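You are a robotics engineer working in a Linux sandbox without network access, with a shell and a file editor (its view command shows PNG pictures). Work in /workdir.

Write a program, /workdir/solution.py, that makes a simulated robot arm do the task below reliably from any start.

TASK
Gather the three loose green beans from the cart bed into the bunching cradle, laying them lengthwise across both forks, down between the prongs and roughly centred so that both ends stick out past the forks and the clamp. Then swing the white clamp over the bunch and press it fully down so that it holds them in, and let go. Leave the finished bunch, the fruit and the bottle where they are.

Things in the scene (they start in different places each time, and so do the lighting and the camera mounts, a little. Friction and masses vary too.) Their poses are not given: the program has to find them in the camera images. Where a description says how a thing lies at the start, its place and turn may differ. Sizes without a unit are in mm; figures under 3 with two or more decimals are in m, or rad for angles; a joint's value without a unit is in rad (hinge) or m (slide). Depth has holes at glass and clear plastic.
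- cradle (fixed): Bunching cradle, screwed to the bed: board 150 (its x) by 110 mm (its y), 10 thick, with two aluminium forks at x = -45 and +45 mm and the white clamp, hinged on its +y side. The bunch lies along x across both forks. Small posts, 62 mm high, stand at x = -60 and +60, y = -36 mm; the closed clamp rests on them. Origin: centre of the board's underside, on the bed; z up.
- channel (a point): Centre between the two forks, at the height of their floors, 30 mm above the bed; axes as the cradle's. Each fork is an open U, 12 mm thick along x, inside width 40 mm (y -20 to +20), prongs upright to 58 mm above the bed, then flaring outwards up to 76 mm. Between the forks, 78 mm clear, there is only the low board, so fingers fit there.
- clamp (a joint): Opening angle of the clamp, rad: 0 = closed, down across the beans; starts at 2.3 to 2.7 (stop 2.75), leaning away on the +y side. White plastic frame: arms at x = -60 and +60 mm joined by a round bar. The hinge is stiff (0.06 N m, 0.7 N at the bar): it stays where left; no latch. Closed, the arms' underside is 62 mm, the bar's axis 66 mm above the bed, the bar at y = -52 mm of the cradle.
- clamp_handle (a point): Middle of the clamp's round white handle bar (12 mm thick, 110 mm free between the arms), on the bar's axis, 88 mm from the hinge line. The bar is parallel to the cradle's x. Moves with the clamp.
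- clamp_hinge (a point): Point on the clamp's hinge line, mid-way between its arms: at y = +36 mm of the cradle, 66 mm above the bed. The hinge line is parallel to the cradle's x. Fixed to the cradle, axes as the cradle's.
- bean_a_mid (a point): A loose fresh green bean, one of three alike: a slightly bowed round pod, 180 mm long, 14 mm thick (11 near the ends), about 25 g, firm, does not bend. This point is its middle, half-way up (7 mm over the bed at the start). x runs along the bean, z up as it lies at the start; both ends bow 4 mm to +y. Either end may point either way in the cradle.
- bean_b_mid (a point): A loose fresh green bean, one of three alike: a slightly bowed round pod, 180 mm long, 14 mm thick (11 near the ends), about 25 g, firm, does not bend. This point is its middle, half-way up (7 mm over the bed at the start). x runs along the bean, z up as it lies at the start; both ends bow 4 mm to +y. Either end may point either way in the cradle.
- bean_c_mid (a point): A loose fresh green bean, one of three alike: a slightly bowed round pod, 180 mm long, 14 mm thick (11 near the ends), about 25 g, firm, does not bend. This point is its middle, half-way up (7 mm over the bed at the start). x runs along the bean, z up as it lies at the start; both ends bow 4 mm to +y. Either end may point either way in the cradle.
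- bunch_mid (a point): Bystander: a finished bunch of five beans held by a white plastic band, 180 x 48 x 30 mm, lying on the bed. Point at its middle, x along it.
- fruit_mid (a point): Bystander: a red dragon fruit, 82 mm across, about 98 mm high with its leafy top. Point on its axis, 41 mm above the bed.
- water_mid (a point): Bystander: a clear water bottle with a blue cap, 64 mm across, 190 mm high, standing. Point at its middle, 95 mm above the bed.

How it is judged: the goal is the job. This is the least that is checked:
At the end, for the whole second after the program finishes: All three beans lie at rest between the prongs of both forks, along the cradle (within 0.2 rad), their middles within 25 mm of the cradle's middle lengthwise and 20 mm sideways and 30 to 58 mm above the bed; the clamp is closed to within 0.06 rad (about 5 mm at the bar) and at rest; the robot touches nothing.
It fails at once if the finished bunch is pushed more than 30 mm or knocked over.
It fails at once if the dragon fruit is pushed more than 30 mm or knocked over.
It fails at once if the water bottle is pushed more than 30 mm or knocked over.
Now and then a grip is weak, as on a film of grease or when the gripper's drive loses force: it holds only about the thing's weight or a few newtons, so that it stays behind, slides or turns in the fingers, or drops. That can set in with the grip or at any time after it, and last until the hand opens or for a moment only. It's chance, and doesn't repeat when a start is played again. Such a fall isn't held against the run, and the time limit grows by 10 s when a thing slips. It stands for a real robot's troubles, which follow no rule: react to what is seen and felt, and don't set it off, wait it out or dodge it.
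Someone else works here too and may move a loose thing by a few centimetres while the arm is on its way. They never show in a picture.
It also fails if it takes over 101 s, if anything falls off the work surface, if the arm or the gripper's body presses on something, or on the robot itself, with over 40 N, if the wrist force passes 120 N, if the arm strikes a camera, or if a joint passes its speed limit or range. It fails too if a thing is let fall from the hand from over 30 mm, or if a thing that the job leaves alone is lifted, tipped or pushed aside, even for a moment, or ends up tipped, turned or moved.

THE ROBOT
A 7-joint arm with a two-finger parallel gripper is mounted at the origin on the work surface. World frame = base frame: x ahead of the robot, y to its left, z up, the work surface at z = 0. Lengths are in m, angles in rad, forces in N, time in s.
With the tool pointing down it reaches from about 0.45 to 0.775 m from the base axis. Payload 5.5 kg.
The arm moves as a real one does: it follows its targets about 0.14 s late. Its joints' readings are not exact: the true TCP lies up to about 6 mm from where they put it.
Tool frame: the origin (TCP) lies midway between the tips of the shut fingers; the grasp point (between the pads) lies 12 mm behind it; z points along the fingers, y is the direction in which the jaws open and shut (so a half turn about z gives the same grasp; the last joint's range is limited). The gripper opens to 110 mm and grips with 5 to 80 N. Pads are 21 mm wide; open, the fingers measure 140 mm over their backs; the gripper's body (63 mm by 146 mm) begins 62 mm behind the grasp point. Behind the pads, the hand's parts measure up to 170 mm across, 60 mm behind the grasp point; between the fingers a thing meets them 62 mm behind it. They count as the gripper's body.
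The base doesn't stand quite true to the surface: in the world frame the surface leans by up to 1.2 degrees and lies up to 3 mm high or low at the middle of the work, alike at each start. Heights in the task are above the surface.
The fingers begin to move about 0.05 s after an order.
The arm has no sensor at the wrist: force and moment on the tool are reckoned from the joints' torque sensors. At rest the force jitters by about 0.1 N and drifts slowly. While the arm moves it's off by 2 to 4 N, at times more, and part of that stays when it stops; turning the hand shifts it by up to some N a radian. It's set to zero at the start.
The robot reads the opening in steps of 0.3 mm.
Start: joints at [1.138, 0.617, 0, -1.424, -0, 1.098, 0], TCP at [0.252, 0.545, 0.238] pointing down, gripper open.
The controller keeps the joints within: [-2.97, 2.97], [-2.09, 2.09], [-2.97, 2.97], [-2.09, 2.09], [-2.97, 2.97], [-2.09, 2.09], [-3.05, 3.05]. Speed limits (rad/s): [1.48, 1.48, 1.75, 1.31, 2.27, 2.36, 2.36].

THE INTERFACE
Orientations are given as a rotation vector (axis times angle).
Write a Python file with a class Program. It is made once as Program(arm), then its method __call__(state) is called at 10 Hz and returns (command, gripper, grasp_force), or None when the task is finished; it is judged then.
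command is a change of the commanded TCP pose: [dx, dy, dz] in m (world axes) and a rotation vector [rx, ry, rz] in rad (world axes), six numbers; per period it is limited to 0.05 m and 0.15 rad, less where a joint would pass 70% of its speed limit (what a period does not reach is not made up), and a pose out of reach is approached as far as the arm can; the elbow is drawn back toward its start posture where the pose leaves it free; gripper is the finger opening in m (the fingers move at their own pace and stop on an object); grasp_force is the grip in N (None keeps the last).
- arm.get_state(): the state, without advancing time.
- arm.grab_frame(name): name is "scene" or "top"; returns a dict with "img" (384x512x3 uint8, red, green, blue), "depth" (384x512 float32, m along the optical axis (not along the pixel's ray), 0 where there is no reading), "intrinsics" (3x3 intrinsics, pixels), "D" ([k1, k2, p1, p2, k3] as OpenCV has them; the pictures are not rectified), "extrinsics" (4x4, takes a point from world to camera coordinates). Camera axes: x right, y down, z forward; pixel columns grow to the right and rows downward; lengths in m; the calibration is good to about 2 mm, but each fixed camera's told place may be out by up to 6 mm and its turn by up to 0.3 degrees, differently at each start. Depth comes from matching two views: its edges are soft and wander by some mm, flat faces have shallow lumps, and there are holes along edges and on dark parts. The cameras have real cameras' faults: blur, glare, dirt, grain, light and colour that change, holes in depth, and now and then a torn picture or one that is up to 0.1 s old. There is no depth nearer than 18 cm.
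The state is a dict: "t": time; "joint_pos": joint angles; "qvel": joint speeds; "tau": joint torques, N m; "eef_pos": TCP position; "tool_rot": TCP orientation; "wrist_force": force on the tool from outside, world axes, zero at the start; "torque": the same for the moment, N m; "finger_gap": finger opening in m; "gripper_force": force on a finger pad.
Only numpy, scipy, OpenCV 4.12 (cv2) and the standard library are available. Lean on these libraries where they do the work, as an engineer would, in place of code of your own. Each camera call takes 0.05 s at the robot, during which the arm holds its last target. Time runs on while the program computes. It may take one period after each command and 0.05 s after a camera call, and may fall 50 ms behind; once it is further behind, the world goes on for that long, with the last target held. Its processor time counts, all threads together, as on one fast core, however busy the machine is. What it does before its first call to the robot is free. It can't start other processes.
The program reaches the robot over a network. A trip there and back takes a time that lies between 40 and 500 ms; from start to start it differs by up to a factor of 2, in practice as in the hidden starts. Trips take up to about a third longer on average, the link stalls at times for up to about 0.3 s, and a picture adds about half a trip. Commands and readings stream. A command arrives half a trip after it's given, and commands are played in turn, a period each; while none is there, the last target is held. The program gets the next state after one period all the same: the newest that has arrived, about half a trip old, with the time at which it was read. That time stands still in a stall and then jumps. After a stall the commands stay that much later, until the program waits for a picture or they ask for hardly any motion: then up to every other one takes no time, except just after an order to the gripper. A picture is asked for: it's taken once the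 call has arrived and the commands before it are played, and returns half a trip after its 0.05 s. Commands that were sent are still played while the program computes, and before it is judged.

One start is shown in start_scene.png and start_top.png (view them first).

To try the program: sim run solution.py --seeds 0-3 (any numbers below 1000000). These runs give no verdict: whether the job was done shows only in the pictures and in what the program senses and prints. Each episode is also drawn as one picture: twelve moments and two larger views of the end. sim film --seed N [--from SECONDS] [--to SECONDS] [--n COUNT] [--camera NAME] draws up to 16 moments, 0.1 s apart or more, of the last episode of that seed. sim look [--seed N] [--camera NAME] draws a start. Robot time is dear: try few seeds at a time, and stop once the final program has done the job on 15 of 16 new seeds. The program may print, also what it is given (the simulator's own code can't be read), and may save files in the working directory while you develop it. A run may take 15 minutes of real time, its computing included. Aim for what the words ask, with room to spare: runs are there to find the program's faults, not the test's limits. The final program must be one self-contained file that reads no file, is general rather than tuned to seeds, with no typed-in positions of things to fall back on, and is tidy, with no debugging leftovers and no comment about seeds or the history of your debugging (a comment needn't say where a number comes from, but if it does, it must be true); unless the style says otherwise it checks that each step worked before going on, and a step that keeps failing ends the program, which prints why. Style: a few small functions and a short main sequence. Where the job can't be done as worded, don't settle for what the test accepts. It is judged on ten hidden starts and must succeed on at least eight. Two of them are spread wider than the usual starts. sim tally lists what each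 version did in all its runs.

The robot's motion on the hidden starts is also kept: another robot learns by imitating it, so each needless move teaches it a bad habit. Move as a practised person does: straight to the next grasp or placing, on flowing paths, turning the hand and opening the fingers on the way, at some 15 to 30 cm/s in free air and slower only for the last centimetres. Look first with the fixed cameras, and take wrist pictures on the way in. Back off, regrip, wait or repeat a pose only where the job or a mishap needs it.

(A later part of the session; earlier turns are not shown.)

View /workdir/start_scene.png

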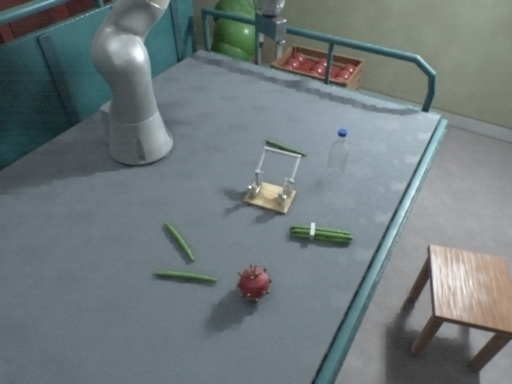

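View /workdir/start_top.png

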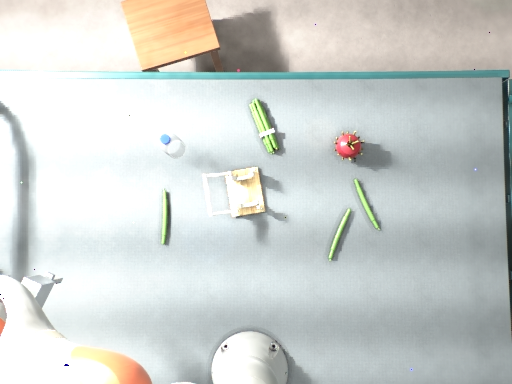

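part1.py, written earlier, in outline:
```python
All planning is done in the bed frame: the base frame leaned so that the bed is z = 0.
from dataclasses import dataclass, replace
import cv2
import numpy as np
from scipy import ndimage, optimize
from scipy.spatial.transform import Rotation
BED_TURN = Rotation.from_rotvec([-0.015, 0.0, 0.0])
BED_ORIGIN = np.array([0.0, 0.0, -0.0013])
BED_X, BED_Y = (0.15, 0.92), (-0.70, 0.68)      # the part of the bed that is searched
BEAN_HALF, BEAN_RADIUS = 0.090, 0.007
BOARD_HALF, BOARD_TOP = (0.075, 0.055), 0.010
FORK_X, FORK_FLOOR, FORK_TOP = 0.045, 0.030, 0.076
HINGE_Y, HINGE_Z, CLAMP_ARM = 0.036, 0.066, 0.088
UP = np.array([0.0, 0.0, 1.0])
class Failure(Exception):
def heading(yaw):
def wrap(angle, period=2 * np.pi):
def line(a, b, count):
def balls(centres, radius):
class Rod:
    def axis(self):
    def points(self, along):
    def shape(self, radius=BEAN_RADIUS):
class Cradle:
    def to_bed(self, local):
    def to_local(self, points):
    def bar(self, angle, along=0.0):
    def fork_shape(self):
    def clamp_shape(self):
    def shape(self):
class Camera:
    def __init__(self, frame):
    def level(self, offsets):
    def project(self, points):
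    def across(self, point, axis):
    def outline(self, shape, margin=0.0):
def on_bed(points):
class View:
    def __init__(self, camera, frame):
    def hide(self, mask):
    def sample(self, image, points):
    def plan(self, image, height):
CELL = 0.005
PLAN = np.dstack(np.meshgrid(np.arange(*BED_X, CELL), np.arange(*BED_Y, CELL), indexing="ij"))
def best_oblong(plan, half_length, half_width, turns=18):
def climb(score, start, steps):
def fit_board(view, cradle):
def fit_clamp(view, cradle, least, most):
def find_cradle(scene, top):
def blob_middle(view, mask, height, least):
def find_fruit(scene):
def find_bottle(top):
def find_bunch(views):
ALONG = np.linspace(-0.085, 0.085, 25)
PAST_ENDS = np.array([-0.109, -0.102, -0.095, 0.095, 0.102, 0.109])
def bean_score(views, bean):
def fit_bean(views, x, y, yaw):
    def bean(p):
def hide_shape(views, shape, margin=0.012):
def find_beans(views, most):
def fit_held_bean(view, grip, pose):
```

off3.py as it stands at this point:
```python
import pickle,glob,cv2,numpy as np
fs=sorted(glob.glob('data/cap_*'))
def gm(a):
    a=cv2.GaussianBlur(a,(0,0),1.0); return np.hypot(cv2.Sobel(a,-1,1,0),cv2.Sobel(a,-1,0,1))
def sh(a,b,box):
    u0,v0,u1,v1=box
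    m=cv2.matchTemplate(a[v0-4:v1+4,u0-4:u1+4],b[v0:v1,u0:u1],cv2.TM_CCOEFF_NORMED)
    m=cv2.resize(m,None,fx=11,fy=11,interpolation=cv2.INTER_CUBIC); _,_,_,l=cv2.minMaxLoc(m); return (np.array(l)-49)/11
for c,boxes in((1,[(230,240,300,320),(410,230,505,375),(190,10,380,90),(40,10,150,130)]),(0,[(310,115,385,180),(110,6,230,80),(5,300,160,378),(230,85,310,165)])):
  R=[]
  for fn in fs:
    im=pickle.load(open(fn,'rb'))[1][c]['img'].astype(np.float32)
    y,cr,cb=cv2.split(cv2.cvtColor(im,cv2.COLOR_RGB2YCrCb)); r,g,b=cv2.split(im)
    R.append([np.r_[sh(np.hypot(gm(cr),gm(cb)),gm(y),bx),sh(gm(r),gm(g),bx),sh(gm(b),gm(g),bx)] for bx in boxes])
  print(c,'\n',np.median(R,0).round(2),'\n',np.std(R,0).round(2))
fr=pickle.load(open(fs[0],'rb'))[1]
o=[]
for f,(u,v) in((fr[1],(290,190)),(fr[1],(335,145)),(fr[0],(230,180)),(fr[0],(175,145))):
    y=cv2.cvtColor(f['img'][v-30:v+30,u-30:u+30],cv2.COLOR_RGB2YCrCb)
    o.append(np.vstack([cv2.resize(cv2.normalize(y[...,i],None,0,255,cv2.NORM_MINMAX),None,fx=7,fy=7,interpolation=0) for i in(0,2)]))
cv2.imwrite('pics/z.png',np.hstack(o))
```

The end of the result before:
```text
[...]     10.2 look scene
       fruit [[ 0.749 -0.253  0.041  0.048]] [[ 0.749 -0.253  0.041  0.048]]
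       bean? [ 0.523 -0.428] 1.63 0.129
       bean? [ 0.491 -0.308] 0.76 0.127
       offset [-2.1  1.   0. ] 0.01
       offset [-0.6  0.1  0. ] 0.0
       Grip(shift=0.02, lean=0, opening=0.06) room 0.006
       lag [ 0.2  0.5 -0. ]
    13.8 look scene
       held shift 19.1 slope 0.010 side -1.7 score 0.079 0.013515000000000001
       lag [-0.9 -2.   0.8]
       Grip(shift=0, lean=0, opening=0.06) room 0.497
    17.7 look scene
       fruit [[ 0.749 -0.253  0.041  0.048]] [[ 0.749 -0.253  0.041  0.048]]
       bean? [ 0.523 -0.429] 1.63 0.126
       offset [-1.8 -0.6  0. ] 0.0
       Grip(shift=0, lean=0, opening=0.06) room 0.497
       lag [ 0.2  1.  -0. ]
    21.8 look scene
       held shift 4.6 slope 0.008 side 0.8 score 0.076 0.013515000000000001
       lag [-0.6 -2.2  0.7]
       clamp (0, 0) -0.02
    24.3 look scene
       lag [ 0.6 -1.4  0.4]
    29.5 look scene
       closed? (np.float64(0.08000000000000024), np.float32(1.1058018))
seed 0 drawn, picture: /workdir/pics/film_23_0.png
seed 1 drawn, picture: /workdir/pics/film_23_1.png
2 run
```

```bash
cd /workdir; cat > lg.py <<'E'
import pickle,sys,cv2,numpy as np
def load(fn):
    o=[];f=open(fn,'rb')
    try:
        while 1:o.append(pickle.load(f))
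    except EOFError: return o
def trace(fn,t0,t1):
    for r in load(fn):
        if r[0]=='step' and t0<=r[1]['t']<=t1:
            s=r[1]; print('%.2f'%s['t'],(s['eef_pos']*1e3).round(1),'cmd',(r[3][:3]*1e3).round(1),r[3][3:].round(2),'gap %.1f>%s gf %.1f'%(s['finger_gap']*1e3,r[2] and round(r[2][1]*1e3),s['gripper_force']),s['wrist_force'].round(1))
def crops(fns,out='pics/z.png',S=4,H=60):
    from part1 import Camera,View,find_cradle
    rows=[]
    for fn in fns:
        fr=[r for r in load(fn) if r[0]=='frame']; cs,ct=Camera(fr[0][2]),Camera(fr[1][2]); c=find_cradle(View(cs,fr[0][2]),View(ct,fr[1][2]))
        u,v=cs.project(c.to_bed([0,0,.07])).astype(int)
        rows+=[cv2.putText(cv2.resize(r[2]['img'][v-H:v+H,u-H:u+H,::-1],None,fx=S,fy=S,interpolation=cv2.INTER_CUBIC),'%.1f'%r[3]['t'],(5,20),0,.7,(0,255,255),2) for r in fr[3:] if r[1]=='scene']
    n=2000//(2*H*S)
    while len(rows)%n: rows.append(rows[0]*0)
    cv2.imwrite(out,np.vstack([np.hstack(rows[i:i+n]) for i in range(0,len(rows),n)]))
if __name__=='__main__':
    if sys.argv[1]=='t': trace('log/run_%s.pkl'%sys.argv[2],*map(float,sys.argv[3:]))
    else: crops(['log/run_%s.pkl'%a for a in sys.argv[2:]])
E
python3 lg.py c 1676997793 1676998195;python3 lg.py t 1676998195 2 9;python3 lg.py t 1676998195 24 31
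```

View /workdir/pics/z.png

View /workdir/pics/film_23_1.png

```text
2.09 [476.7 435.4 141.7] cmd [553.3 395.6 116. ] [1.1 0. ] gap 59.9>60 gf 0.0 [-0.4  1.  -0.9]
2.18 [498.1 424.9 132.5] cmd [568.9 388.1 109.2] [1.1 0. ] gap 59.9>60 gf 0.0 [-1.4  0.8 -0.8]
2.29 [523.2 412.6 121.8] cmd [576.6 384.4 105.8] [1.1 0. ] gap 59.9>60 gf 0.0 [-0.3  2.2  0. ]
2.39 [544.7 402.  112.6] cmd [578.6 383.4 105. ] [1.1 0. ] gap 59.9>60 gf 0.0 [ 1.4  1.7 -0.3]
2.49 [561.6 393.4 105.2] cmd [578.8 384.1 103. ] [1.1 0. ] gap 59.9>60 gf 0.0 [ 0.5  0.9 -0.9]
2.96 [578.5 385.   97.9] cmd [579.6 386.7  95.2] [1.11 0.  ] gap 59.9>60 gf 0.0 [-1.4  1.8 -0.4]
3.06 [578.6 385.1  97.6] cmd [581.1 391.3  79.5] [1.13 0.  ] gap 59.9>60 gf 0.0 [-1.1  1.8  0.3]
3.16 [579.  386.   95.2] cmd [582.6 395.8  57.9] [1.15 0.  ] gap 59.9>60 gf 0.0 [-0.3  1.2  1. ]
3.25 [579.8 388.   88.8] cmd [583.4 398.4  36.3] [1.16 0.  ] gap 59.9>60 gf 0.0 [0.9 0.6 1.6]
3.36 [581.  391.6  75.3] cmd [583.6 399.   19.7] [1.16 0.  ] gap 59.9>60 gf 0.0 [-0.7  1.1  2.7]
3.46 [582.3 395.2  57.6] cmd [583.6 399.    9.5] [1.16 0.  ] gap 59.9>60 gf 0.0 [0.3 0.8 2.6]
3.56 [583.1 397.8  37.3] cmd [583.6 399.    4.7] [1.16 0.  ] gap 59.9>60 gf 0.0 [ 1.4  2.2 -0.6]
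3.66 [583.4 398.8  19.7] cmd [583.6 399.    2.9] [1.16 0.  ] gap 59.9>60 gf 0.0 [ 0.3  1.2 -1.2]
3.76 [583.5 398.9   7.4] cmd [583.6 399.    2.5] [1.16 0.  ] gap 59.9>60 gf 0.0 [ 0.5  2.4 -2.5]
3.86 [5.835e+02 3.989e+02 3.000e-01] cmd [583.6 399.    2.5] [1.16 0.  ] gap 59.9>0 gf 0.0 [-0.   2.  -1.1]
3.96 [583.5 398.9  -3. ] cmd [583.6 399.    2.5] [1.16 0.  ] gap 59.9>0 gf 0.0 [0.2 1.8 0.5]
4.06 [583.5 399.   -4.3] cmd [583.6 399.    2.5] [1.16 0.  ] gap 51.0>0 gf 0.0 [-0.1  1.9  0.4]
4.16 [583.6 399.   -4.7] cmd [583.6 399.    2.5] [1.16 0.  ] gap 15.0>0 gf 0.2 [0.5 1.8 0.2]
4.26 [583.6 399.   -4.7] cmd [583.6 399.    4.8] [1.16 0.  ] gap 13.5>0 gf 15.1 [-0.3  1.7  1.4]
4.36 [583.6 399.   -4.7] cmd [583.7 398.2  13.5] [1.16 0.  ] gap 13.5>0 gf 15.1 [-0.4  1.8  1.5]
4.46 [583.6 399.   -4.5] cmd [584.3 394.1  29.8] [1.15 0.  ] gap 13.5>0 gf 15.1 [-0.2  1.7 -0.3]
4.56 [583.5 398.9  -2.5] cmd [585.9 384.   50. ] [1.12 0.  ] gap 13.5>0 gf 15.1 [ 0.   2.  -2.4]
4.65 [583.5 398.2   3.6] cmd [588.3 367.7  69.6] [1.08 0.  ] gap 13.5>0 gf 15.1 [-0.4  1.3 -2.7]
4.76 [584.1 395.   17.9] cmd [591.4 347.8  87.4] [1.03 0.  ] gap 13.5>0 gf 15.1 [ 0.   2.8 -1.5]
4.86 [585.6 387.1  36.1] cmd [594.6 326.9 104.7] [0.98 0.  ] gap 13.5>0 gf 15.1 [ 1.   2.  -0.6]
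4.96 [587.9 373.6  55.4] cmd [597.8 305.9 122. ] [0.93 0.  ] gap 13.5>0 gf 15.1 [ 0.2  1.4 -1.4]
5.06 [590.8 355.8  74. ] cmd [601.  285.  139.3] [0.88 0.  ] gap 13.5>0 gf 15.1 [-0.9  2.1 -1. ]
5.15 [593.6 337.6  90.5] cmd [604.2 264.1 156.6] [0.83 0.  ] gap 13.5>0 gf 15.1 [0.1 2.  0.3]
5.25 [596.8 317.1 108.2] cmd [607.4 243.1 173.9] [0.78 0.  ] gap 13.5>0 gf 15.1 [-0.8  2.1 -0.9]
5.36 [600.3 294.8 127.3] cmd [610.6 222.2 191.2] [0.73 0.  ] gap 13.5>0 gf 15.1 [-0.7 -0.  -0.7]
5.45 [603.2 275.8 143.4] cmd [613.8 200.7 206.8] [0.68 0.  ] gap 13.5>0 gf 15.1 [-1.6 -0.3 -0.3]
5.56 [606.6 253.4 162.5] cmd [617.3 178.  217.3] [0.62 0.  ] gap 13.5>0 gf 15.1 [-1.   0.8 -0.5]
5.66 [609.9 232.7 179.9] cmd [620.8 155.  218.5] [0.57 0.  ] gap 13.5>0 gf 15.1 [-1.9  1.2 -0.5]
5.76 [613.2 211.5 195.9] cmd [624.  133.8 209.3] [0.52 0.  ] gap 13.5>0 gf 15.1 [-1.3  0.3  0.9]
5.86 [616.6 189.5 207.8] cmd [626.9 115.3 192.2] [0.47 0.  ] gap 13.5>0 gf 15.1 [-2.5 -0.   1.4]
5.96 [620.1 167.  212.1] cmd [629.4  98.8 171.2] [0.43 0.  ] gap 13.5>0 gf 15.1 [-3.5  0.6  2. ]
6.06 [623.4 145.4 207. ] cmd [631.8  82.8 149.1] [0.39 0.  ] gap 13.5>0 gf 15.1 [-1.2  0.2  2.6]
6.16 [626.3 125.8 193.7] cmd [634.1  68.2 128.9] [0.36 0.  ] gap 13.5>0 gf 15.1 [-3.8  0.3  1.1]
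6.26 [628.9 108.1 175.2] cmd [635.7  57.5 114.2] [0.33 0.  ] gap 13.5>0 gf 15.1 [-3.8  1.1  1.2]
6.36 [631.3  91.5 154.5] cmd [636.5  52.2 106.8] [0.32 0.  ] gap 13.5>0 gf 15.1 [-3.8  0.1  0.2]
6.46 [633.5  76.4 134.7] cmd [636.7  50.9 105. ] [0.32 0.  ] gap 13.5>0 gf 15.1 [-2.6 -0.4 -1. ]
6.56 [635.   64.4 118.9] cmd [636.7  50.9 105. ] [0.32 0.  ] gap 13.5>0 gf 15.1 [-2.3  0.9 -1.4]
6.85 [636.6  52.7 103.4] cmd [638.1  50.9 103.5] [0.32 0.  ] gap 13.5>0 gf 15.1 [-3.4  1.   0.6]
6.94 [636.7  52.5 103. ] cmd [642.5  50.9  97.1] [0.32 0.  ] gap 13.5>0 gf 15.1 [-3.1  1.1  0.8]
7.05 [636.9  52.4 102.8] cmd [648.7  50.9  84. ] [0.32 0.  ] gap 13.5>0 gf 15.1 [-3.   0.8  0.9]
7.15 [638.4  52.4 101.1] cmd [653.7  50.9  68. ] [0.32 0.  ] gap 13.5>0 gf 15.1 [-4.3  0.4  1.8]
7.25 [642.1  52.3  95.5] cmd [655.7  50.9  54.6] [0.32 0.  ] gap 13.5>0 gf 15.1 [-5.3 -0.2  1.9]
7.35 [647.3  52.2  84.6] cmd [655.8  50.9  45.9] [0.32 0.  ] gap 13.5>0 gf 15.1 [-4.4 -0.8  2.2]
7.45 [652.   52.   70.5] cmd [655.8  50.9  40.4] [0.32 0.  ] gap 13.5>0 gf 15.1 [-4.8  0.4  0.3]
7.55 [654.4  52.   57.2] cmd [655.8  50.9  36.8] [0.32 0.  ] gap 13.5>0 gf 15.0 [-14.5  16.3  13.4]
7.65 [655.   53.4  47.5] cmd [655.8  50.9  35. ] [0.32 0.  ] gap 13.5>0 gf 15.0 [-11.   20.3  11.2]
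7.74 [655.3  53.6  41.2] cmd [655.8  50.9  34.5] [0.32 0.  ] gap 13.8>0 gf 15.0 [-10.5  23.3   8.4]
7.85 [655.3  53.7  36.3] cmd [655.8  50.9  34.5] [0.32 0.  ] gap 13.8>28 gf 15.0 [-10.3  24.3   4.8]
7.95 [655.3  53.6  33.8] cmd [655.8  50.9  34.5] [0.32 0.  ] gap 13.8>28 gf 15.0 [-9.3 22.9  4. ]
8.05 [655.7  52.1  32.8] cmd [655.8  50.9  36.8] [0.32 0.  ] gap 22.4>60 gf 0.0 [-3.  -1.7  1.4]
8.15 [655.8  51.4  32.5] cmd [655.8  50.9  46.1] [0.32 0.  ] gap 27.3>60 gf 0.0 [-3.2  0.   1.8]
8.25 [655.8  51.4  32.8] cmd [655.4  49.9  63.7] [0.32 0.  ] gap 39.5>60 gf 0.0 [-3.4  0.2  1.2]
8.35 [655.7  51.5  35.2] cmd [653.2  44.7  83.6] [0.32 0.  ] gap 57.4>60 gf 0.0 [-3.8 -0.9 -0.6]
8.45 [655.6  51.5  43.2] cmd [647.7  32.1  97.8] [0.34 0.  ] gap 59.7>60 gf 0.0 [-3.7  0.2 -3. ]
8.55 [655.2  50.5  57.9] cmd [639.   11.9 103.8] [0.37 0.  ] gap 59.9>60 gf 0.0 [-3.9  0.7 -1. ]
8.65 [653.6  46.4  75.2] cmd [628.4 -12.6 105. ] [0.4 0. ] gap 59.9>60 gf 0.0 [-3.1  1.5 -0.1]
8.75 [649.3  36.4  89.7] cmd [617.3 -38.3 105. ] [0.43 0.  ] gap 59.9>60 gf 0.0 [-2.4  3.1  1.1]
8.85 [642.   19.3  98.6] cmd [606.3 -63.9 105. ] [0.46 0.  ] gap 59.9>60 gf 0.0 [-2.7  2.2  2.2]
8.95 [632.5  -3.1 102.4] cmd [595.2 -89.6 105. ] [0.5 0. ] gap 59.9>60 gf 0.0 [-3.2  1.6 -0.4]
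24.09 [608.4 143.  155.3] cmd [602.8 154.4 156.5] [0.32 0.  ] gap 44.9>45 gf 0.0 [-4.7 -0.4 -0.5]
24.39 [602.9 156.4 152.9] cmd [602.8 154.4 154.6] [0.32 0.  ] gap 44.9>45 gf 0.0 [-4.2 -0.2  0.6]
24.49 [602.9 156.6 152.9] cmd [602.8 154.4 147.1] [0.32 0.  ] gap 44.9>45 gf 0.0 [-4.  -0.4  0.5]
24.58 [602.8 156.7 152.7] cmd [602.8 154.4 134. ] [0.32 0.  ] gap 44.9>45 gf 0.0 [-3.8 -0.2  0.8]
24.69 [602.9 156.7 150.6] cmd [602.8 154.4 120.8] [0.32 0.  ] gap 44.9>45 gf 0.0 [-4.   0.6  2.2]
24.79 [603.  156.7 144.3] cmd [602.8 154.4 113.3] [0.32 0.  ] gap 44.9>45 gf 0.0 [-4.3  0.3  2.5]
24.89 [603.  156.5 133.4] cmd [602.8 154.4 111.5] [0.32 0.  ] gap 44.9>45 gf 0.0 [-2.8 -0.6  1.6]
24.99 [602.9 156.3 121.6] cmd [602.8 154.4 111.5] [0.32 0.  ] gap 44.9>0 gf 0.0 [-3.  -0.2 -0.2]
25.09 [602.7 156.1 113.1] cmd [602.8 154.4 111.5] [0.32 0.  ] gap 44.9>0 gf 0.0 [-2.6  0.2 -0.3]
25.18 [602.7 156.1 109.5] cmd [602.8 154.4 111.5] [0.32 0.  ] gap 36.0>0 gf 0.0 [-2.9  0.4  1.1]
25.29 [602.5 157.1 108.5] cmd [603.  153.8 112.2] [0.32 0.  ] gap 17.6>0 gf 8.0 [-11.8  15.4  14.8]
25.39 [602.4 157.4 108.3] cmd [603.6 151.9 114.4] [0.32 0.  ] gap 17.3>0 gf 8.0 [-12.2  14.5  14.3]
25.49 [602.4 157.3 108.3] cmd [604.7 148.8 117.7] [0.32 0.  ] gap 17.6>0 gf 8.0 [-11.9  14.7  12.4]
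25.59 [602.6 156.7 109. ] cmd [606.1 144.3 121.9] [0.32 0.  ] gap 17.9>0 gf 8.0 [-11.8  15.2  12.2]
25.69 [603.1 155.2 110.8] cmd [608.1 138.4 126.6] [0.32 0.  ] gap 18.1>0 gf 8.0 [-11.4  15.8  11.7]
25.78 [604.  152.7 113.5] cmd [610.4 131.1 131.3] [0.32 0.  ] gap 18.6>0 gf 8.0 [-12.1  15.6  12.9]
25.89 [605.4 148.3 117.8] cmd [613.3 122.5 135.6] [0.32 0.  ] gap 19.6>0 gf 8.0 [-14.2  15.7  14. ]
25.99 [607.3 142.9 122.3] cmd [616.5 112.6 139. ] [0.32 0.  ] gap 20.9>0 gf 8.0 [-13.2  14.1  17. ]
26.09 [609.9 135.5 126.9] cmd [620.1 101.6 141.3] [0.32 0.  ] gap 11.7>0 gf 8.0 [-5.1  4.1  4.5]
26.19 [612.7 127.1 131.2] cmd [623.9  89.9 142. ] [0.32 0.  ] gap 11.7>0 gf 8.0 [-5.6  6.1  4.2]
26.29 [615.8 117.6 134.9] cmd [627.9  77.9 140.9] [0.32 0.  ] gap 11.7>0 gf 8.0 [-3.5  3.4  3.2]
26.39 [619.3 107.  137.5] cmd [631.8  65.9 137.9] [0.32 0.  ] gap 11.7>0 gf 8.0 [-3.6  3.3  1.9]
26.49 [623.1  95.5 138.8] cmd [635.6  54.3 133. ] [0.32 0.  ] gap 11.7>0 gf 8.0 [-3.8  2.8  1.1]
26.59 [627.   83.7 138.3] cmd [639.1  43.7 126.5] [0.32 0.  ] gap 11.7>0 gf 8.0 [-3.5  3.   1.8]
26.69 [630.9  71.7 136. ] cmd [642.1  34.2 118.5] [0.32 0.  ] gap 11.7>0 gf 8.0 [-2.5  2.6  2.9]
26.79 [634.7  60.  131.9] cmd [644.8  26.2 109.5] [0.32 0.  ] gap 11.7>0 gf 8.0 [-2.4  2.1  2.4]
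26.80 [635.   59.1 131.5] cmd [646.9  19.8  99.9] [0.32 0.  ] gap 11.7>0 gf 8.0 [-2.2  1.5  2.6]
26.99 [641.1  40.4 119.9] cmd [648.5  14.9  90.2] [0.32 0.  ] gap 11.7>0 gf 8.0 [ 0.9  4.6 -4.5]
27.09 [642.3  36.7 116.5] cmd [649.6  11.4  80.8] [0.32 0.  ] gap 11.7>0 gf 8.0 [-1.2  6.2 -0.7]
27.19 [644.3  30.8 110.3] cmd [650.3   9.3  72.2] [0.32 0.  ] gap 11.7>0 gf 8.0 [-1.4  4.6 -1.2]
27.29 [646.3  24.4 101.6] cmd [650.7   8.1  64.5] [0.32 0.  ] gap 11.7>0 gf 8.0 [-1.1  7.4 -2.9]
27.39 [648.   19.3  92.2] cmd [650.9   7.6  58.3] [0.32 0.  ] gap 11.7>0 gf 8.0 [-1.5 12.3 -3.9]
27.49 [649.1  15.6  82.8] cmd [650.9   7.5  53.6] [0.32 0.  ] gap 11.7>0 gf 8.0 [-2.3 15.3 -4.3]
27.59 [650.  13.  74.] cmd [650.9   7.5  50.6] [0.32 0.  ] gap 12.5>0 gf 8.0 [-2.9 16.9 -2. ]
27.69 [650.5  11.3  66.2] cmd [650.9   7.6  49.6] [0.32 0.  ] gap 14.0>0 gf 8.0 [-2.4 16.8  0.2]
27.79 [650.8  10.4  59.5] cmd [650.9   7.6  49.6] [0.32 0.  ] gap 15.3>0 gf 8.0 [-5.3 17.4 16.5]
27.88 [650.9   9.8  55.1] cmd [650.9   7.6  49.6] [0.32 0.  ] gap 16.3>0 gf 8.0 [-8.  16.1 16.9]
27.98 [651.    9.7  51.5] cmd [650.9   7.6  49.6] [0.32 0.  ] gap 16.3>0 gf 8.0 [-8.2 16.4 16.7]
28.09 [651.    9.7  49.5] cmd [650.9   7.6  49.6] [0.32 0.  ] gap 16.3>0 gf 8.0 [-7.6 15.7 17. ]
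28.19 [651.    9.7  48.9] cmd [650.9   7.6  49.6] [0.32 0.  ] gap 16.3>30 gf 8.0 [-7.7 15.8 17. ]
28.29 [651.    9.7  48.7] cmd [650.9   7.6  49.6] [0.32 0.  ] gap 16.3>30 gf 8.0 [-7.9 15.5 17.9]
28.35 [651.    9.7  48.7] cmd [650.9   7.6  49.6] [0.32 0.  ] gap 16.3>30 gf 8.0 [-8.  15.5 18.1]
28.49 [651.    8.9  48.4] cmd [650.9   7.6  51.8] [0.32 0.  ] gap 23.7>30 gf 0.0 [-2.5 -0.4  0.6]
28.59 [650.9   8.3  48.2] cmd [650.9   7.6  60.8] [0.32 0.  ] gap 29.3>30 gf 0.0 [-2.6  0.4  0.4]
28.69 [650.9   8.3  48.2] cmd [650.9   7.6  78.6] [0.32 0.  ] gap 29.8>30 gf 0.0 [-2.6  0.5  0.3]
28.79 [650.8   8.3  48.4] cmd [650.9   7.6 101. ] [0.32 0.  ] gap 30.1>30 gf 0.0 [-2.4  0.2  0. ]
28.89 [650.7   8.3  50.5] cmd [650.9   7.6 118.8] [0.32 0.  ] gap 30.1>30 gf 0.0 [-2.7  0.7 -2. ]
28.99 [650.7   8.4  57.7] cmd [650.9   7.6 127.8] [0.32 0.  ] gap 30.1>30 gf 0.0 [-2.7  0.7 -2.6]
29.09 [650.8   8.7  72.2] cmd [650.9   7.6 130. ] [0.32 0.  ] gap 30.1>30 gf 0.0 [-2.8  0.9 -2.9]
29.19 [651.    9.   91.6] cmd [650.9   7.6 130. ] [0.32 0.  ] gap 30.1>None gf 0.0 [-3.1 -0.8 -0.5]
```

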